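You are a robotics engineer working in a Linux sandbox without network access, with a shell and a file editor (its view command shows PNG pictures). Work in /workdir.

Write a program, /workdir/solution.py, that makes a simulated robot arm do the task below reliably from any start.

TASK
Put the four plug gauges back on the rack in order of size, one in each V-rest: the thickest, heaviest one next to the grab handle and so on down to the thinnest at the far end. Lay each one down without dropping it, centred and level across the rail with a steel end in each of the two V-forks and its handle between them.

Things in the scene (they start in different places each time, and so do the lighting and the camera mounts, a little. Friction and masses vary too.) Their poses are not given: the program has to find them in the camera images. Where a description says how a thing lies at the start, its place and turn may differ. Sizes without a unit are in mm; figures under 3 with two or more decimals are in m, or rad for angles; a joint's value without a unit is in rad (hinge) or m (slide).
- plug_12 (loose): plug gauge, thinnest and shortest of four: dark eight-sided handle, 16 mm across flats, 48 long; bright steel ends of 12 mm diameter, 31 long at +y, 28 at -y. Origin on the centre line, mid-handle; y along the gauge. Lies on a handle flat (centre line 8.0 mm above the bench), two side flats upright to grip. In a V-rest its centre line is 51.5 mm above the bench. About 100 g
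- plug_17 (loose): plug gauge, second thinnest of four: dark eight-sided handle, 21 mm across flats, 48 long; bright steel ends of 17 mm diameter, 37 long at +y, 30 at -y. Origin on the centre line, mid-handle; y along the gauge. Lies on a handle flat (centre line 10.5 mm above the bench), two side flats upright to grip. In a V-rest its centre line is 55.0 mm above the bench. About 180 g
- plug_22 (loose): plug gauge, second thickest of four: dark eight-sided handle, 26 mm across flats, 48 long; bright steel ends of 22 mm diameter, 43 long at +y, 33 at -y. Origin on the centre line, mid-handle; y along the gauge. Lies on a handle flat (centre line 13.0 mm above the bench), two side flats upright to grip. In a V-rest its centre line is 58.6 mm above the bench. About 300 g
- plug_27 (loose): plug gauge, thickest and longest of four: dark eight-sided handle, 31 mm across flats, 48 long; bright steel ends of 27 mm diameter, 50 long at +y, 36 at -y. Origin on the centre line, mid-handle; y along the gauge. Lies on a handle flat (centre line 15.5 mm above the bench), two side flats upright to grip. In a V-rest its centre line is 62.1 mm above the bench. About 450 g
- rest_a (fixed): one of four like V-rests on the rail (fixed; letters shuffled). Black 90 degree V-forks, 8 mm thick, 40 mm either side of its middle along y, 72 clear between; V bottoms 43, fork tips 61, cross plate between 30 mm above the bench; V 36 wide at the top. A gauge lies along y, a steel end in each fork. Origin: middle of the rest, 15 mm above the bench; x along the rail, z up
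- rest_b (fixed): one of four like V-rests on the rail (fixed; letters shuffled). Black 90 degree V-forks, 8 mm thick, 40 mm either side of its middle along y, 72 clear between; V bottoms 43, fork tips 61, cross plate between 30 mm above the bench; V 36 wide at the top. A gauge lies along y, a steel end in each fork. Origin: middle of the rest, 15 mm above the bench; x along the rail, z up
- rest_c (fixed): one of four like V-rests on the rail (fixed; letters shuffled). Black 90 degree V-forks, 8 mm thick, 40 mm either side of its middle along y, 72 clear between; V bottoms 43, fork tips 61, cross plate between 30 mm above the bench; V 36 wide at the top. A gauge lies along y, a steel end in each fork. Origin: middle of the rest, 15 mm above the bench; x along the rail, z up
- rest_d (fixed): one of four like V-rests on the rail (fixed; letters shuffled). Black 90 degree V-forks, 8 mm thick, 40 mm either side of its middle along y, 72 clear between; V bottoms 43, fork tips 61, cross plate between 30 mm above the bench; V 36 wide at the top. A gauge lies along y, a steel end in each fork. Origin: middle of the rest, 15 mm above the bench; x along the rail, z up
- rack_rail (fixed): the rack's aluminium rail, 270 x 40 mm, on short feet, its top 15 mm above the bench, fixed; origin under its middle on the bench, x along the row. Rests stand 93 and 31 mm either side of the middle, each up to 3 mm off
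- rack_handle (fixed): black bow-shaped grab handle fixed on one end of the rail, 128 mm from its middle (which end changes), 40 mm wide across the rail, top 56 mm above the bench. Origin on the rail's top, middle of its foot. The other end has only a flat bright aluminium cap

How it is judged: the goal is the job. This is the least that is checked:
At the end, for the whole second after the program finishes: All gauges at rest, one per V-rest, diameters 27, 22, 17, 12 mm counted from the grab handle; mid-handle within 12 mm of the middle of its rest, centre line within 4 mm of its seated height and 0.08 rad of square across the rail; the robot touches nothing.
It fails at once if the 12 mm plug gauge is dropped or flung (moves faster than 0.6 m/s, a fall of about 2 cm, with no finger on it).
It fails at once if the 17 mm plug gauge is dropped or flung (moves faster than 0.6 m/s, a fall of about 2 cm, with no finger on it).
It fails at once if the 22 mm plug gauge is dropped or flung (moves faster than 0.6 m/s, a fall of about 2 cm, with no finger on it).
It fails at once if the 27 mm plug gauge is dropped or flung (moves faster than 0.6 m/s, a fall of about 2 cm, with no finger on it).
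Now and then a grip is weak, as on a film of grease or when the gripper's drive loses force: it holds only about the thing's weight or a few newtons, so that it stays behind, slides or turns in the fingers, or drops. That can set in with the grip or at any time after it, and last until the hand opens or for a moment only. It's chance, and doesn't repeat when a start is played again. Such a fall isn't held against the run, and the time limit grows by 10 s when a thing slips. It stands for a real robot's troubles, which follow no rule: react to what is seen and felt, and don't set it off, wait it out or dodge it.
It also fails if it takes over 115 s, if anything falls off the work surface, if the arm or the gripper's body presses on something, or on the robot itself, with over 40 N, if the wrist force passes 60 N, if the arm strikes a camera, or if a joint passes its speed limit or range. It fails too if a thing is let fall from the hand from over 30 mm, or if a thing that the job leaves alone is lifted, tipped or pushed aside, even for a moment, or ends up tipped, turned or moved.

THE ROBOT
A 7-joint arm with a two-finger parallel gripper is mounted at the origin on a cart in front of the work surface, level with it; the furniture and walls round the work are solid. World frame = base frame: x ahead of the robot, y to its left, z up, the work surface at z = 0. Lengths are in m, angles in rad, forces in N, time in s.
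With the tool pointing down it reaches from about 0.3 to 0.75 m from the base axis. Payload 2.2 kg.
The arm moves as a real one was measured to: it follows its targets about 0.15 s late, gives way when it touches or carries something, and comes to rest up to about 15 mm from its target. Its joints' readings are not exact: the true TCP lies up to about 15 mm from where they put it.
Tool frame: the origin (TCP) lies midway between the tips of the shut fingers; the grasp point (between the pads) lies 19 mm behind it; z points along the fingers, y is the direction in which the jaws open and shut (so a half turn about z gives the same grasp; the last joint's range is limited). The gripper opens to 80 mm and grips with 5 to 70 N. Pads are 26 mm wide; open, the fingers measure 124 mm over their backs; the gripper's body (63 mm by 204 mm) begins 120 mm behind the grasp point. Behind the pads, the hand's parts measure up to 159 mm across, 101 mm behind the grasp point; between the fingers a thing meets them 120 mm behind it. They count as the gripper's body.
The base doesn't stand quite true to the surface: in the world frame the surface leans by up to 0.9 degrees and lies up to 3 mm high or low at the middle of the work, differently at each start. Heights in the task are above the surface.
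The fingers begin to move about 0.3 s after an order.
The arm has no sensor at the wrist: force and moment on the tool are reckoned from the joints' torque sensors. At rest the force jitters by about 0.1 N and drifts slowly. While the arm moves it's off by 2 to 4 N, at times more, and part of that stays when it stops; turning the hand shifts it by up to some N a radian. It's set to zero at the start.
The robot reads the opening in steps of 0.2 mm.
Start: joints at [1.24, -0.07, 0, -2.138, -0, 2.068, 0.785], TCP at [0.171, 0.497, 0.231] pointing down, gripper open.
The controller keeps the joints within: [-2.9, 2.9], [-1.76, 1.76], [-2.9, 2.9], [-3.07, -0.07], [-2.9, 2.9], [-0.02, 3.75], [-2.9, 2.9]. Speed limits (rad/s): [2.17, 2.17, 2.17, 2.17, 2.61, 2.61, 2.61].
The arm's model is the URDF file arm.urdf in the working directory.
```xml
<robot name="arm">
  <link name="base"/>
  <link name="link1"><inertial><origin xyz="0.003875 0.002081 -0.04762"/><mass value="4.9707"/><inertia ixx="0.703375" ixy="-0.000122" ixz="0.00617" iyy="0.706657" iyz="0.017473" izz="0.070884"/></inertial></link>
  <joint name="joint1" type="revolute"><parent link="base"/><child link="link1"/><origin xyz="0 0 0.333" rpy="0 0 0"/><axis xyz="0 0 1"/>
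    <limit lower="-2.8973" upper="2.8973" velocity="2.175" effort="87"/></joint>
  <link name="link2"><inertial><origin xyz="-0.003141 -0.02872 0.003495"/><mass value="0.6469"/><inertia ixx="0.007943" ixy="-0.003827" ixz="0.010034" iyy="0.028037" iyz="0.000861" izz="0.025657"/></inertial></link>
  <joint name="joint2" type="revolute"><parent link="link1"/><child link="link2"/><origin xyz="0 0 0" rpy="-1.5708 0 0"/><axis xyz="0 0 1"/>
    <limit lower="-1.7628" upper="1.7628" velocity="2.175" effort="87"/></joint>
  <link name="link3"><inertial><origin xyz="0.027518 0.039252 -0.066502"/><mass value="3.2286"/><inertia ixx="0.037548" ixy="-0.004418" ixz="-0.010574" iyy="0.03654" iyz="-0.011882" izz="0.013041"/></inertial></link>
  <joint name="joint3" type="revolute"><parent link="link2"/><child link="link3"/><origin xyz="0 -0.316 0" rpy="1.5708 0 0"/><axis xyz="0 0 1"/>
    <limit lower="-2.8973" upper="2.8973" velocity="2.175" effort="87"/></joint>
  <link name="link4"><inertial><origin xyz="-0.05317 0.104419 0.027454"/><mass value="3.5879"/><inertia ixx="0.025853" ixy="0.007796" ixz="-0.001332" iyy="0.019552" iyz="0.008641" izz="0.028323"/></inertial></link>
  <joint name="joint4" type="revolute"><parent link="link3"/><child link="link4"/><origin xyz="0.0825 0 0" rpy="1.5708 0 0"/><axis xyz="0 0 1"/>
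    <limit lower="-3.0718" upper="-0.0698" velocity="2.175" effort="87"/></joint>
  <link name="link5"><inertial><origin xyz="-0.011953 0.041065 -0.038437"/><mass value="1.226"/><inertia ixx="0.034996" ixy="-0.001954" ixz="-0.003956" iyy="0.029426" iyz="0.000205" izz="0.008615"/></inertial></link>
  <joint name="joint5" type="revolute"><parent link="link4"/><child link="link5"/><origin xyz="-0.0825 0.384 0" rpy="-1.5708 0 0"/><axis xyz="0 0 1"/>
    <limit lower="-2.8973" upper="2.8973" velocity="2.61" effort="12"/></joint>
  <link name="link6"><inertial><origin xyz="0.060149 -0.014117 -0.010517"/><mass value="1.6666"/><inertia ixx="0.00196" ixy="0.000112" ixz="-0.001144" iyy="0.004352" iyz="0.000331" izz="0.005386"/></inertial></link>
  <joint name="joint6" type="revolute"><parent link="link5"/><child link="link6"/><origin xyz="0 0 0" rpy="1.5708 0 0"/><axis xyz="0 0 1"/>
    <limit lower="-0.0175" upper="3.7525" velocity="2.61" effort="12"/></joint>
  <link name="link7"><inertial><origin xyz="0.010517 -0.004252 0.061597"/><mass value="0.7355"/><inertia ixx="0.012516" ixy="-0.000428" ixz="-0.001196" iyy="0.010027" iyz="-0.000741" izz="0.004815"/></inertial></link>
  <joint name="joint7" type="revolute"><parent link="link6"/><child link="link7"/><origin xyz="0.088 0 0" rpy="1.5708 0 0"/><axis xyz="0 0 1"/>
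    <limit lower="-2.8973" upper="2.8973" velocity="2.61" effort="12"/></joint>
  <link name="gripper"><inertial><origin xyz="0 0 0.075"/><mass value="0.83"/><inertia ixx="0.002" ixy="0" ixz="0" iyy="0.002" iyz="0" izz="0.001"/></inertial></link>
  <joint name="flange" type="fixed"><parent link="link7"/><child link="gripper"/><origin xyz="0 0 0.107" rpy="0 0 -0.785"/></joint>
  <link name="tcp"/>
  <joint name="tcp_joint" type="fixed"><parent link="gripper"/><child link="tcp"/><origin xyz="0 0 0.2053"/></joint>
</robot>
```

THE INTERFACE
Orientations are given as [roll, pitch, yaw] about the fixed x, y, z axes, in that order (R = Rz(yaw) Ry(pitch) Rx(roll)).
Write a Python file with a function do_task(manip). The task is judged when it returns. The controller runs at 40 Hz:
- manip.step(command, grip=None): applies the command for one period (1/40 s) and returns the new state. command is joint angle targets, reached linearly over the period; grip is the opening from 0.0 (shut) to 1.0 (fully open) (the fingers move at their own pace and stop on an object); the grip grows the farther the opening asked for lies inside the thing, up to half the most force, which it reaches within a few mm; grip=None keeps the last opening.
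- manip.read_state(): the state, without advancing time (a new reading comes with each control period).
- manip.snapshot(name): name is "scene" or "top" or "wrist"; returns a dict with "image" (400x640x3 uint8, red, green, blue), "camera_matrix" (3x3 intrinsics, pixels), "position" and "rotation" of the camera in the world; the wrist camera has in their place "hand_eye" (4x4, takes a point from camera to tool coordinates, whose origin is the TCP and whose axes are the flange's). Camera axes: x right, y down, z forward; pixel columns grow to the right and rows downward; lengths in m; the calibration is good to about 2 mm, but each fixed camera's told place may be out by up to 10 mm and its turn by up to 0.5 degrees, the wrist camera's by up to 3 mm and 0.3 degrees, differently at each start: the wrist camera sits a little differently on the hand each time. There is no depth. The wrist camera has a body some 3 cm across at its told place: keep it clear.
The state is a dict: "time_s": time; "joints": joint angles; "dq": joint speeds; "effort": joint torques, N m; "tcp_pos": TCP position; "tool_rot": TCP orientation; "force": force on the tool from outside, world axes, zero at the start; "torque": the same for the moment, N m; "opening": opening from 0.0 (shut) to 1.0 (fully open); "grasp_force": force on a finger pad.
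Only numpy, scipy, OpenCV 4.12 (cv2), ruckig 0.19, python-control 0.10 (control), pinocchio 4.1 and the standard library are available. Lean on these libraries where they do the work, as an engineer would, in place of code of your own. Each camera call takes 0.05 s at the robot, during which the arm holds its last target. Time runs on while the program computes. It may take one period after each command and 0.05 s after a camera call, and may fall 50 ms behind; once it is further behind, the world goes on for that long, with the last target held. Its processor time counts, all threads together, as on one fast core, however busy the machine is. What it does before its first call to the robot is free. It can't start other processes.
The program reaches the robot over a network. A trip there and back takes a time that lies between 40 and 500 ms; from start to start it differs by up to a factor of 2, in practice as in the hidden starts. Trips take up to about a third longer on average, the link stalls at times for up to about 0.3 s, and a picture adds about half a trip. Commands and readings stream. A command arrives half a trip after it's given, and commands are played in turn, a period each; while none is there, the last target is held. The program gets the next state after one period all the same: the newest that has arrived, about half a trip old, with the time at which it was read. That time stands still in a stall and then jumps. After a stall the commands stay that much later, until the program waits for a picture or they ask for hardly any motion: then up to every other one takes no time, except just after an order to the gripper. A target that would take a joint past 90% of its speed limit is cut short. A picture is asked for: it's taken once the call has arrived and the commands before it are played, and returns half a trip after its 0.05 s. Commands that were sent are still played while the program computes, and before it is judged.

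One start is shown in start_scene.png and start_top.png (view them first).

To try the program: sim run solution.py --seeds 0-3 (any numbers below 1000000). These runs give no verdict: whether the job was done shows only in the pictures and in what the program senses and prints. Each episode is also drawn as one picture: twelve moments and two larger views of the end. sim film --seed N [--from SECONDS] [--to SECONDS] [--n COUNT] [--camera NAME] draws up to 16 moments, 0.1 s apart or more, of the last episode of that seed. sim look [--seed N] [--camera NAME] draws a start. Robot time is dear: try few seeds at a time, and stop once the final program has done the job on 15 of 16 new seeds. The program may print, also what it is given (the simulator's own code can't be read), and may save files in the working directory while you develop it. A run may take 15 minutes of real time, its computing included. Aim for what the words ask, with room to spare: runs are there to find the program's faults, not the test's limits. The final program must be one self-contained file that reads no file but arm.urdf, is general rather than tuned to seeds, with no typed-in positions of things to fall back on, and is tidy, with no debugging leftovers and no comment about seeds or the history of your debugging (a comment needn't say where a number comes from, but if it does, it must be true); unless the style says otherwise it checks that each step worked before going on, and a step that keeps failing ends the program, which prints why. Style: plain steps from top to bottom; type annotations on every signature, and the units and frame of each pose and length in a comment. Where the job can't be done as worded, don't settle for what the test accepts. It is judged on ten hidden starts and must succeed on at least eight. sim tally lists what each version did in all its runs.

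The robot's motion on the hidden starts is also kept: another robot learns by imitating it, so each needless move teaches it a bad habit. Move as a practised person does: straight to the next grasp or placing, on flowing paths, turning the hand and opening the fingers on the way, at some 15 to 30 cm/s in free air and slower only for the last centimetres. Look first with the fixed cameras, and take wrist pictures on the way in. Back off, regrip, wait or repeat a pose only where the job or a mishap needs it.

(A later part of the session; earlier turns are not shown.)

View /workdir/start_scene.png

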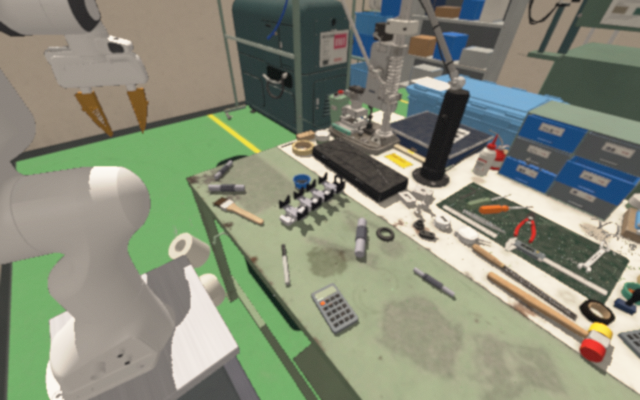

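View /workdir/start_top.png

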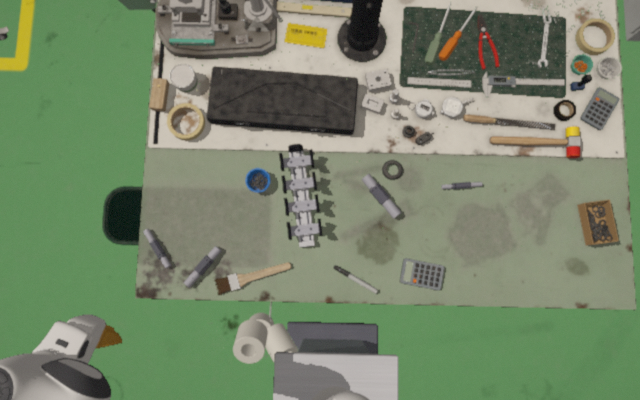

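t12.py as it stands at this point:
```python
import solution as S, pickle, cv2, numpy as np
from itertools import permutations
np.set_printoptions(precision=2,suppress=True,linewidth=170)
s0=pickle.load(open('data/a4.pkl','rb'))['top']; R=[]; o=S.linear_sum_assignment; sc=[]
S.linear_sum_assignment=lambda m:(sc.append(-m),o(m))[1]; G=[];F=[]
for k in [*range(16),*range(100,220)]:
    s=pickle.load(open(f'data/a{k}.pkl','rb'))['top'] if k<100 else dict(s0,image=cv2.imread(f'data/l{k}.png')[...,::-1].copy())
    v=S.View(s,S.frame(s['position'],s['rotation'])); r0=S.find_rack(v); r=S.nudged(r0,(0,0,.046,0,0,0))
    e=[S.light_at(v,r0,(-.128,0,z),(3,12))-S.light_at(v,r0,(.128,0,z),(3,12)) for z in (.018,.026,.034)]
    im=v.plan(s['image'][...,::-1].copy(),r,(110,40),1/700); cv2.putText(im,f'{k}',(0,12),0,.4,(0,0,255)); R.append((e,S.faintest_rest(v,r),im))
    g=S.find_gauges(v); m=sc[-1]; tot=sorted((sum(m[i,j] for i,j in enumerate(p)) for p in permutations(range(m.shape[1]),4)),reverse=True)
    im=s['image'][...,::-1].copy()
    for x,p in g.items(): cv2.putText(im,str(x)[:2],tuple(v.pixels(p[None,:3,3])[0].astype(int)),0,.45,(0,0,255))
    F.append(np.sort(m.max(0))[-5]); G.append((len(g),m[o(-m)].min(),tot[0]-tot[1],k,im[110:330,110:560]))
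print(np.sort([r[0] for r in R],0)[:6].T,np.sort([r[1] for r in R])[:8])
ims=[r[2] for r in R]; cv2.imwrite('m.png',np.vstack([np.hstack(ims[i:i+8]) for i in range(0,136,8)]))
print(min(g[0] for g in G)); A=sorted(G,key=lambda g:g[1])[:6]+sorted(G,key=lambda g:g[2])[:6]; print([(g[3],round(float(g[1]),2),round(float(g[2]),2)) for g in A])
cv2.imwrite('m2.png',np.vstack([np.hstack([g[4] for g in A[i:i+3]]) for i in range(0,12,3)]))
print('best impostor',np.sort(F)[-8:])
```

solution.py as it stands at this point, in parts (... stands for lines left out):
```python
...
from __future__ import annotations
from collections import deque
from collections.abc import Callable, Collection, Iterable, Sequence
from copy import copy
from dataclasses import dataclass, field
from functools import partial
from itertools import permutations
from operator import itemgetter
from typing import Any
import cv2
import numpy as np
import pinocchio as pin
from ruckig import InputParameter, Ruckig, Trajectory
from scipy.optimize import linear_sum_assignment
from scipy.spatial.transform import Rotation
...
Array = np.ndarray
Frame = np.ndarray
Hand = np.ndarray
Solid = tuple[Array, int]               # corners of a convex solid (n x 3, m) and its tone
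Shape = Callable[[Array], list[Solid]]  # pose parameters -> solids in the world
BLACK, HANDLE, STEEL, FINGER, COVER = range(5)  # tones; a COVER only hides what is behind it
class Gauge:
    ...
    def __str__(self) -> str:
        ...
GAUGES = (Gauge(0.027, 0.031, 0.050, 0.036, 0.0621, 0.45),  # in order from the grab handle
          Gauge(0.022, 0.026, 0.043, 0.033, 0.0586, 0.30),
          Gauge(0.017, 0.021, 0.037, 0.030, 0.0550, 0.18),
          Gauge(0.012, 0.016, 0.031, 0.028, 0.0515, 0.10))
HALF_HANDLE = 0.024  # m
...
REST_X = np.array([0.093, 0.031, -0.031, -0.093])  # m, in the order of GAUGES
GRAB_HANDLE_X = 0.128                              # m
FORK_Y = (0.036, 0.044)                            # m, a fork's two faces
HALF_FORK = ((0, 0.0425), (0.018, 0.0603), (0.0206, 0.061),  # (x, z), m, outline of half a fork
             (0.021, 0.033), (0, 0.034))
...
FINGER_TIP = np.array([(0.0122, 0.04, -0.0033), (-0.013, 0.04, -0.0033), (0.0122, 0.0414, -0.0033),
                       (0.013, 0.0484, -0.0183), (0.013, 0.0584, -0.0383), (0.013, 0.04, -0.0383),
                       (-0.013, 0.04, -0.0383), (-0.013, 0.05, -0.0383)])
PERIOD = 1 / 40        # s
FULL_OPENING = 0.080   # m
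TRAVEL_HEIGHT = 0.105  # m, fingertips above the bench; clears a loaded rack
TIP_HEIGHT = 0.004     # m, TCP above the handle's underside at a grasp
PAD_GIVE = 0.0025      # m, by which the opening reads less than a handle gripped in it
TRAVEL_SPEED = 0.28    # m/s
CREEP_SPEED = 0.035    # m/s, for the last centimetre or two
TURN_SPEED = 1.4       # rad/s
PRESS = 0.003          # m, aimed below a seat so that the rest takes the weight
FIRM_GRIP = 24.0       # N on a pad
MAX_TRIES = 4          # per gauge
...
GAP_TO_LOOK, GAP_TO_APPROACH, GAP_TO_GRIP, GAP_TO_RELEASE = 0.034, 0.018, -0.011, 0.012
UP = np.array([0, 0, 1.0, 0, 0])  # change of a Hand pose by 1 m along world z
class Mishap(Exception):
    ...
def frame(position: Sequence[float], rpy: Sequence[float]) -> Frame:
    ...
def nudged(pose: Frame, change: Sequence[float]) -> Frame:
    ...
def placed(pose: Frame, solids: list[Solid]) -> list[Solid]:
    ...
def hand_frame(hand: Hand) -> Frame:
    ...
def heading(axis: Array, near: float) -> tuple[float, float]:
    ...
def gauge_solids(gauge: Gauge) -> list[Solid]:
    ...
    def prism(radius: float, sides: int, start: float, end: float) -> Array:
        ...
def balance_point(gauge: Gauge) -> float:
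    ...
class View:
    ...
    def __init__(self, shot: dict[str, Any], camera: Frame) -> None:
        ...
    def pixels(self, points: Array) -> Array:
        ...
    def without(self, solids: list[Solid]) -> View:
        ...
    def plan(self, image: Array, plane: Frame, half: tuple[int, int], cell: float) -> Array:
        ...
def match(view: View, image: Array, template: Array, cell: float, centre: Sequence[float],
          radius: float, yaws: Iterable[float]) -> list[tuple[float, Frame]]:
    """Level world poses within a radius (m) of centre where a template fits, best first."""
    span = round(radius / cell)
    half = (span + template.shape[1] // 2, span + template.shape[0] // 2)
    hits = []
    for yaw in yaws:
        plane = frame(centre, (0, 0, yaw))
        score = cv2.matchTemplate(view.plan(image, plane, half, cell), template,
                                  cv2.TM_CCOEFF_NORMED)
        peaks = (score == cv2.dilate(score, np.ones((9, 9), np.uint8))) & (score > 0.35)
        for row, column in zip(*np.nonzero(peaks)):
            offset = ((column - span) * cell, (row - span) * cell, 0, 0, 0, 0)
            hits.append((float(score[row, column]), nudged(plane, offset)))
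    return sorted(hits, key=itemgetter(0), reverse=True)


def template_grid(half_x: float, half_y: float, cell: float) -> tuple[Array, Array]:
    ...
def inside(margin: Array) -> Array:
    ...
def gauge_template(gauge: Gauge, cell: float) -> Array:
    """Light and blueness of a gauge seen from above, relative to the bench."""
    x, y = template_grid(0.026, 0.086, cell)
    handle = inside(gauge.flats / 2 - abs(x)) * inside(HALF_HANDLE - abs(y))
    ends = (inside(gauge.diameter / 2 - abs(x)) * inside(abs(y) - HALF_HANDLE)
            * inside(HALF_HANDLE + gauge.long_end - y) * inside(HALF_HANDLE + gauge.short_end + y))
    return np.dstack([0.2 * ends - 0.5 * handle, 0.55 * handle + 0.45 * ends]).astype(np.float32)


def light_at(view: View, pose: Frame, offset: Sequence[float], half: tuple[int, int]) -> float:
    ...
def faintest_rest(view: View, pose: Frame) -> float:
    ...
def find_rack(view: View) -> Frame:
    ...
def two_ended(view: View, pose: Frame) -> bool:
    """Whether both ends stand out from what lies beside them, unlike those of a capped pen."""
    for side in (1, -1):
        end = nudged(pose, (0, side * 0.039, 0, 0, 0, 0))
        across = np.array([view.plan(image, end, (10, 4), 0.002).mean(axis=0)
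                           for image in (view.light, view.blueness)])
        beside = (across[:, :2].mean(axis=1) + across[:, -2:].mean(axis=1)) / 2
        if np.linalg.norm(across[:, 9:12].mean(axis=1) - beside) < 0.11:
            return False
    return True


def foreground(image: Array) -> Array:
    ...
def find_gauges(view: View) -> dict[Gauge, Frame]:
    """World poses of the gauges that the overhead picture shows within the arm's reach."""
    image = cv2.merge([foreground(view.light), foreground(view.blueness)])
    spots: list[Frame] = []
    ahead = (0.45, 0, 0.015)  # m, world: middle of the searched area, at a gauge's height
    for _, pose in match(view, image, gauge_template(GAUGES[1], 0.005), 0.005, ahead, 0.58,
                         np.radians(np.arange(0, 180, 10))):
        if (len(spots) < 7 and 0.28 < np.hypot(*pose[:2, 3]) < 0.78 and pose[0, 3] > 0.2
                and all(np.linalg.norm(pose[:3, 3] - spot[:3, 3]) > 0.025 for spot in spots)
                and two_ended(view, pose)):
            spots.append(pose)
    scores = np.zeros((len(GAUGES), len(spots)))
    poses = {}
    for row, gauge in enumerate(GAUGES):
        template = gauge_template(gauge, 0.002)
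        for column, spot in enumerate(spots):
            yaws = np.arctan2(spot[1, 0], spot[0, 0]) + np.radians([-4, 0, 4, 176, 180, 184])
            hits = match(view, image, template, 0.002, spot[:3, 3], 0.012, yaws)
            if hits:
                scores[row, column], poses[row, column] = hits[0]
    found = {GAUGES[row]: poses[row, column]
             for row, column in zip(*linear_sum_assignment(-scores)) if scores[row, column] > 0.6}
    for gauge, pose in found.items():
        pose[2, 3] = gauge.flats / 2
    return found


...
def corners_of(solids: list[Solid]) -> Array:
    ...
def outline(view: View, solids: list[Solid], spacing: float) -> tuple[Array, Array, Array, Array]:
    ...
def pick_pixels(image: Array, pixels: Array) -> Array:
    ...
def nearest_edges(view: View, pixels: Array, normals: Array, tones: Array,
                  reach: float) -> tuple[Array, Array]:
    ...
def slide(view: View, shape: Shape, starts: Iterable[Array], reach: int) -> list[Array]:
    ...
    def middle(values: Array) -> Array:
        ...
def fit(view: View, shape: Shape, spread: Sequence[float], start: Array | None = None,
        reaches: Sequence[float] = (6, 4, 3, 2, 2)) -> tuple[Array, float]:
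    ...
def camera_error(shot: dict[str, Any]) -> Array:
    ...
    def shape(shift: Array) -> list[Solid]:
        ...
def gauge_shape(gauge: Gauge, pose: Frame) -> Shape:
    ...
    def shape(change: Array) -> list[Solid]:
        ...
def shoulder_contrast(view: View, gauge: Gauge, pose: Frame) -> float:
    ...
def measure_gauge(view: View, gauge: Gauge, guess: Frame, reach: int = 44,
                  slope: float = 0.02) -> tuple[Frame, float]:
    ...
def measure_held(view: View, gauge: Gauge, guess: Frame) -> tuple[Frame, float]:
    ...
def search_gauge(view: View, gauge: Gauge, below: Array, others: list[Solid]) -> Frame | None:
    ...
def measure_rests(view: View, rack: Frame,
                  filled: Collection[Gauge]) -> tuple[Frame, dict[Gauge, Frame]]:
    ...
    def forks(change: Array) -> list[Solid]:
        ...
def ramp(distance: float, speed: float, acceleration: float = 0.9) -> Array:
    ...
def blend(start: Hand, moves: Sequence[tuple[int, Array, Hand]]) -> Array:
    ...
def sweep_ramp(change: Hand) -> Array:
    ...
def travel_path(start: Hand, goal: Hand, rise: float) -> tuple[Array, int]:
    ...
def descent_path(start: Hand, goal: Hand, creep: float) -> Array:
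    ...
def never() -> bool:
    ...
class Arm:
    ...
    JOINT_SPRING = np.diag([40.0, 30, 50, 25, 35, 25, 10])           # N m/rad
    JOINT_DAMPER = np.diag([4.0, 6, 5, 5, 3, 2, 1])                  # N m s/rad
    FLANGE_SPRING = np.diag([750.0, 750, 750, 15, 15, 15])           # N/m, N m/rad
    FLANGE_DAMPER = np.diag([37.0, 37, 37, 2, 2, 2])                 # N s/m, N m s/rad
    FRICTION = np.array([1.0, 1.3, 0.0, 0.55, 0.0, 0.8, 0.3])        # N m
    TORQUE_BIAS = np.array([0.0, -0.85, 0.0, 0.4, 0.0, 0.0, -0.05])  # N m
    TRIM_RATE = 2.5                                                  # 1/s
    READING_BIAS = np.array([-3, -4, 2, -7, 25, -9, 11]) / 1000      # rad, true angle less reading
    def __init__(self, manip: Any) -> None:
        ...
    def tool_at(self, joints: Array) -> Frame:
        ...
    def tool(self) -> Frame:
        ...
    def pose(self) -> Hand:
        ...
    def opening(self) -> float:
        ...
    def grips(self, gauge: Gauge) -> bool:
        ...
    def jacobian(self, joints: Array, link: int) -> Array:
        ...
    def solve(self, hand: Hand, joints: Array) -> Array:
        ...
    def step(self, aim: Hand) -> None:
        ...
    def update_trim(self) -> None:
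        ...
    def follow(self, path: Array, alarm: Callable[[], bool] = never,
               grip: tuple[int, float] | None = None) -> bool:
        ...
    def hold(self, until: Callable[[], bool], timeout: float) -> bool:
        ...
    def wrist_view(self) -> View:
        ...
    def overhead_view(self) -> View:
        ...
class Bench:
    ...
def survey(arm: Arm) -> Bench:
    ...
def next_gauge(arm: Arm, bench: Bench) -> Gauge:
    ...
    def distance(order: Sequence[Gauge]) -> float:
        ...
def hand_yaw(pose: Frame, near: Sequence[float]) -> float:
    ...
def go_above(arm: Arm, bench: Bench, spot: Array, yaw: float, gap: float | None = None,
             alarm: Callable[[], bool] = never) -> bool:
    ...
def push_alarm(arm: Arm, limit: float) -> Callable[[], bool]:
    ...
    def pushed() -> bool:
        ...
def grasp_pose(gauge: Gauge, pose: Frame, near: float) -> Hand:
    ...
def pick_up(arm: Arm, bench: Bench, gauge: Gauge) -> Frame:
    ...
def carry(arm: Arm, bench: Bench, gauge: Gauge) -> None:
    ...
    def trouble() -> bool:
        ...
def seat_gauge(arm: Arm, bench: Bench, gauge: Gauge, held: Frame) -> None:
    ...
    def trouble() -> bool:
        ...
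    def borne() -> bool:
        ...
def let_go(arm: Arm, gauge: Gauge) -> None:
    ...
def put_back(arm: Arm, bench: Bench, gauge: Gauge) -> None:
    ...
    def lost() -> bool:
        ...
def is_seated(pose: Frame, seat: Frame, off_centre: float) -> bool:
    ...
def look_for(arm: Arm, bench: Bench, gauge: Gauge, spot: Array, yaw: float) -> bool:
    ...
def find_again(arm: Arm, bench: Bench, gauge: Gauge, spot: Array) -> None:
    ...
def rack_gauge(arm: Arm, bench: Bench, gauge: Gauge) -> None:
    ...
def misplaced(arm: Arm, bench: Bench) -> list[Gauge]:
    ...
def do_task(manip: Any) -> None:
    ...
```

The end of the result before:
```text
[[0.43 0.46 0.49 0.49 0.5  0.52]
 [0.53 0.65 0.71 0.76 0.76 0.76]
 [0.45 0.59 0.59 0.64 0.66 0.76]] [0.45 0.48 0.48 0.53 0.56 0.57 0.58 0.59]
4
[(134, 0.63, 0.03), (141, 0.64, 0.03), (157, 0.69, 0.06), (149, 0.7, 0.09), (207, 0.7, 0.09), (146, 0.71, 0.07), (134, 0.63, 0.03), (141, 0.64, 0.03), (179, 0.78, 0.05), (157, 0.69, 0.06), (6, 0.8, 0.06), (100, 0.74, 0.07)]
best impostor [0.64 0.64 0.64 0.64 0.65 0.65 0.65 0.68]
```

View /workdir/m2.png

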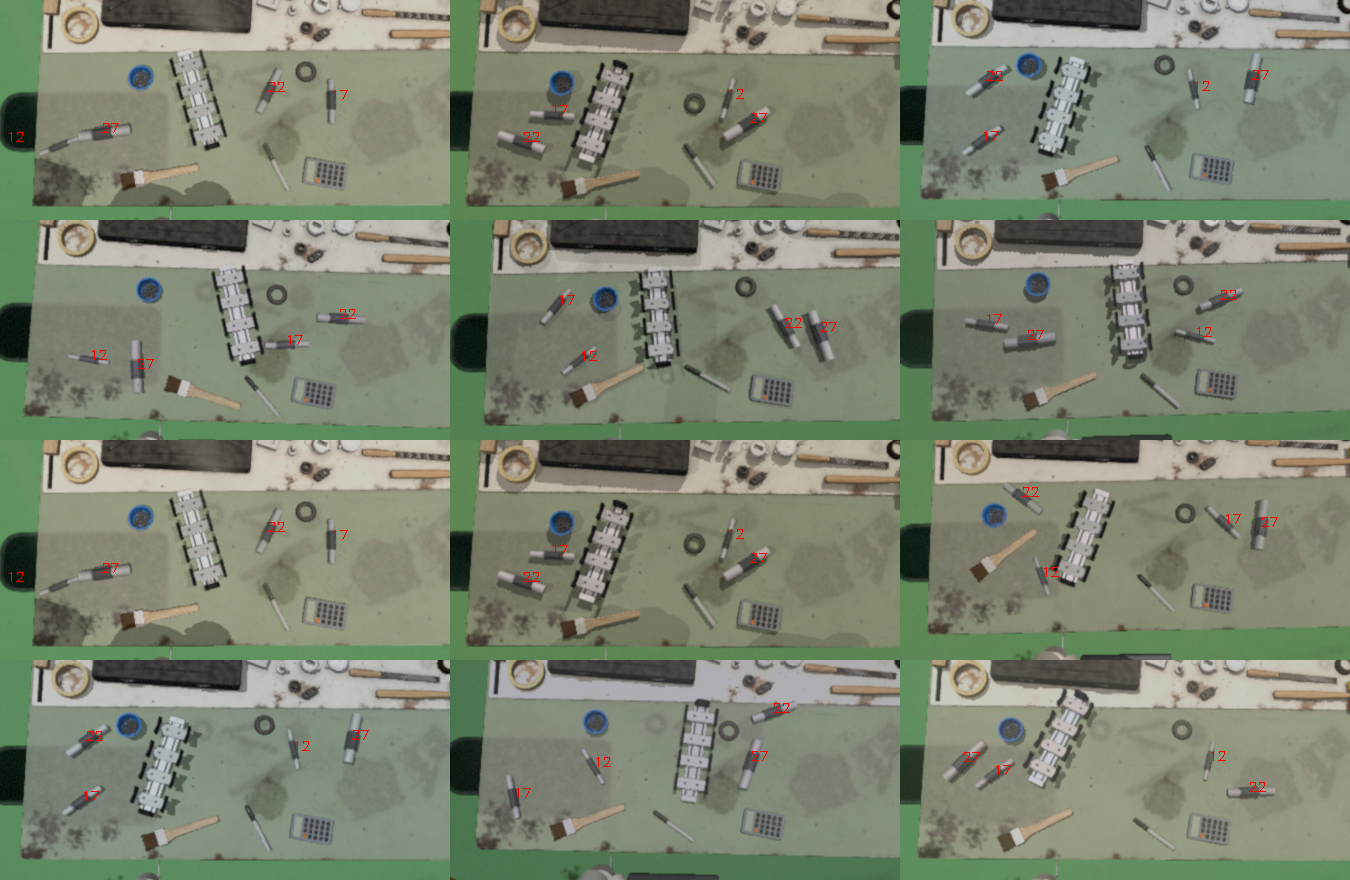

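```bash
cd /workdir; python - <<'E'
s=open('solution.py').read()
def rep(a,b):
    global s
    assert a in s,a
    s=s.replace(a,b)
rep("template_grid(0.026, 0.086, cell)","template_grid(gauge.flats / 2 + 0.011, HALF_HANDLE + gauge.long_end + 0.008, cell)")
rep("gauge_template(GAUGES[1], 0.005), 0.005","gauge_template(GAUGES[2], 0.004), 0.004")
rep('''        if np.linalg.norm(across[:, 9:12].mean(axis=1) - beside) < 0.11:
''','''        steel = across[:, 9:12].mean(axis=1)
        if np.linalg.norm(steel - beside) < 0.11 or steel[1] < np.median(view.blueness[::8, ::8]):
''')
rep("Whether both ends stand out from what lies beside them, unlike those of a capped pen.","Whether both ends look like steel and stand out from what lies beside them, unlike a pen.")
rep("(score > 0.35)","(score > 0.4)")
open('solution.py','w').write(s)
s=open('t12.py').read().replace("np.sort(m.max(0))[-5]","np.sort(np.r_[0,m.max(0)])[-5]").replace("g=S.find_gauges(v);","import time; t=time.time(); g=S.find_gauges(v); t=time.time()-t;")+"print(t)\n"
open('t12.py','w').write(s)
E
python t12.py
```

View /workdir/m2.png

```text
[[0.43 0.46 0.49 0.49 0.5  0.52]
 [0.53 0.65 0.71 0.76 0.76 0.76]
 [0.45 0.59 0.59 0.64 0.66 0.76]] [0.45 0.48 0.48 0.53 0.56 0.57 0.58 0.59]
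4
[(207, 0.7, 0.1), (146, 0.71, 0.07), (163, 0.74, 0.06), (100, 0.74, 0.07), (174, 0.76, 0.09), (135, 0.76, 0.08), (163, 0.74, 0.06), (179, 0.78, 0.06), (212, 0.77, 0.06), (170, 0.84, 0.06), (167, 0.88, 0.07), (195, 0.88, 0.07)]
best impostor [0.6  0.6  0.61 0.62 0.63 0.65 0.65 0.66]
0.45281004905700684
```

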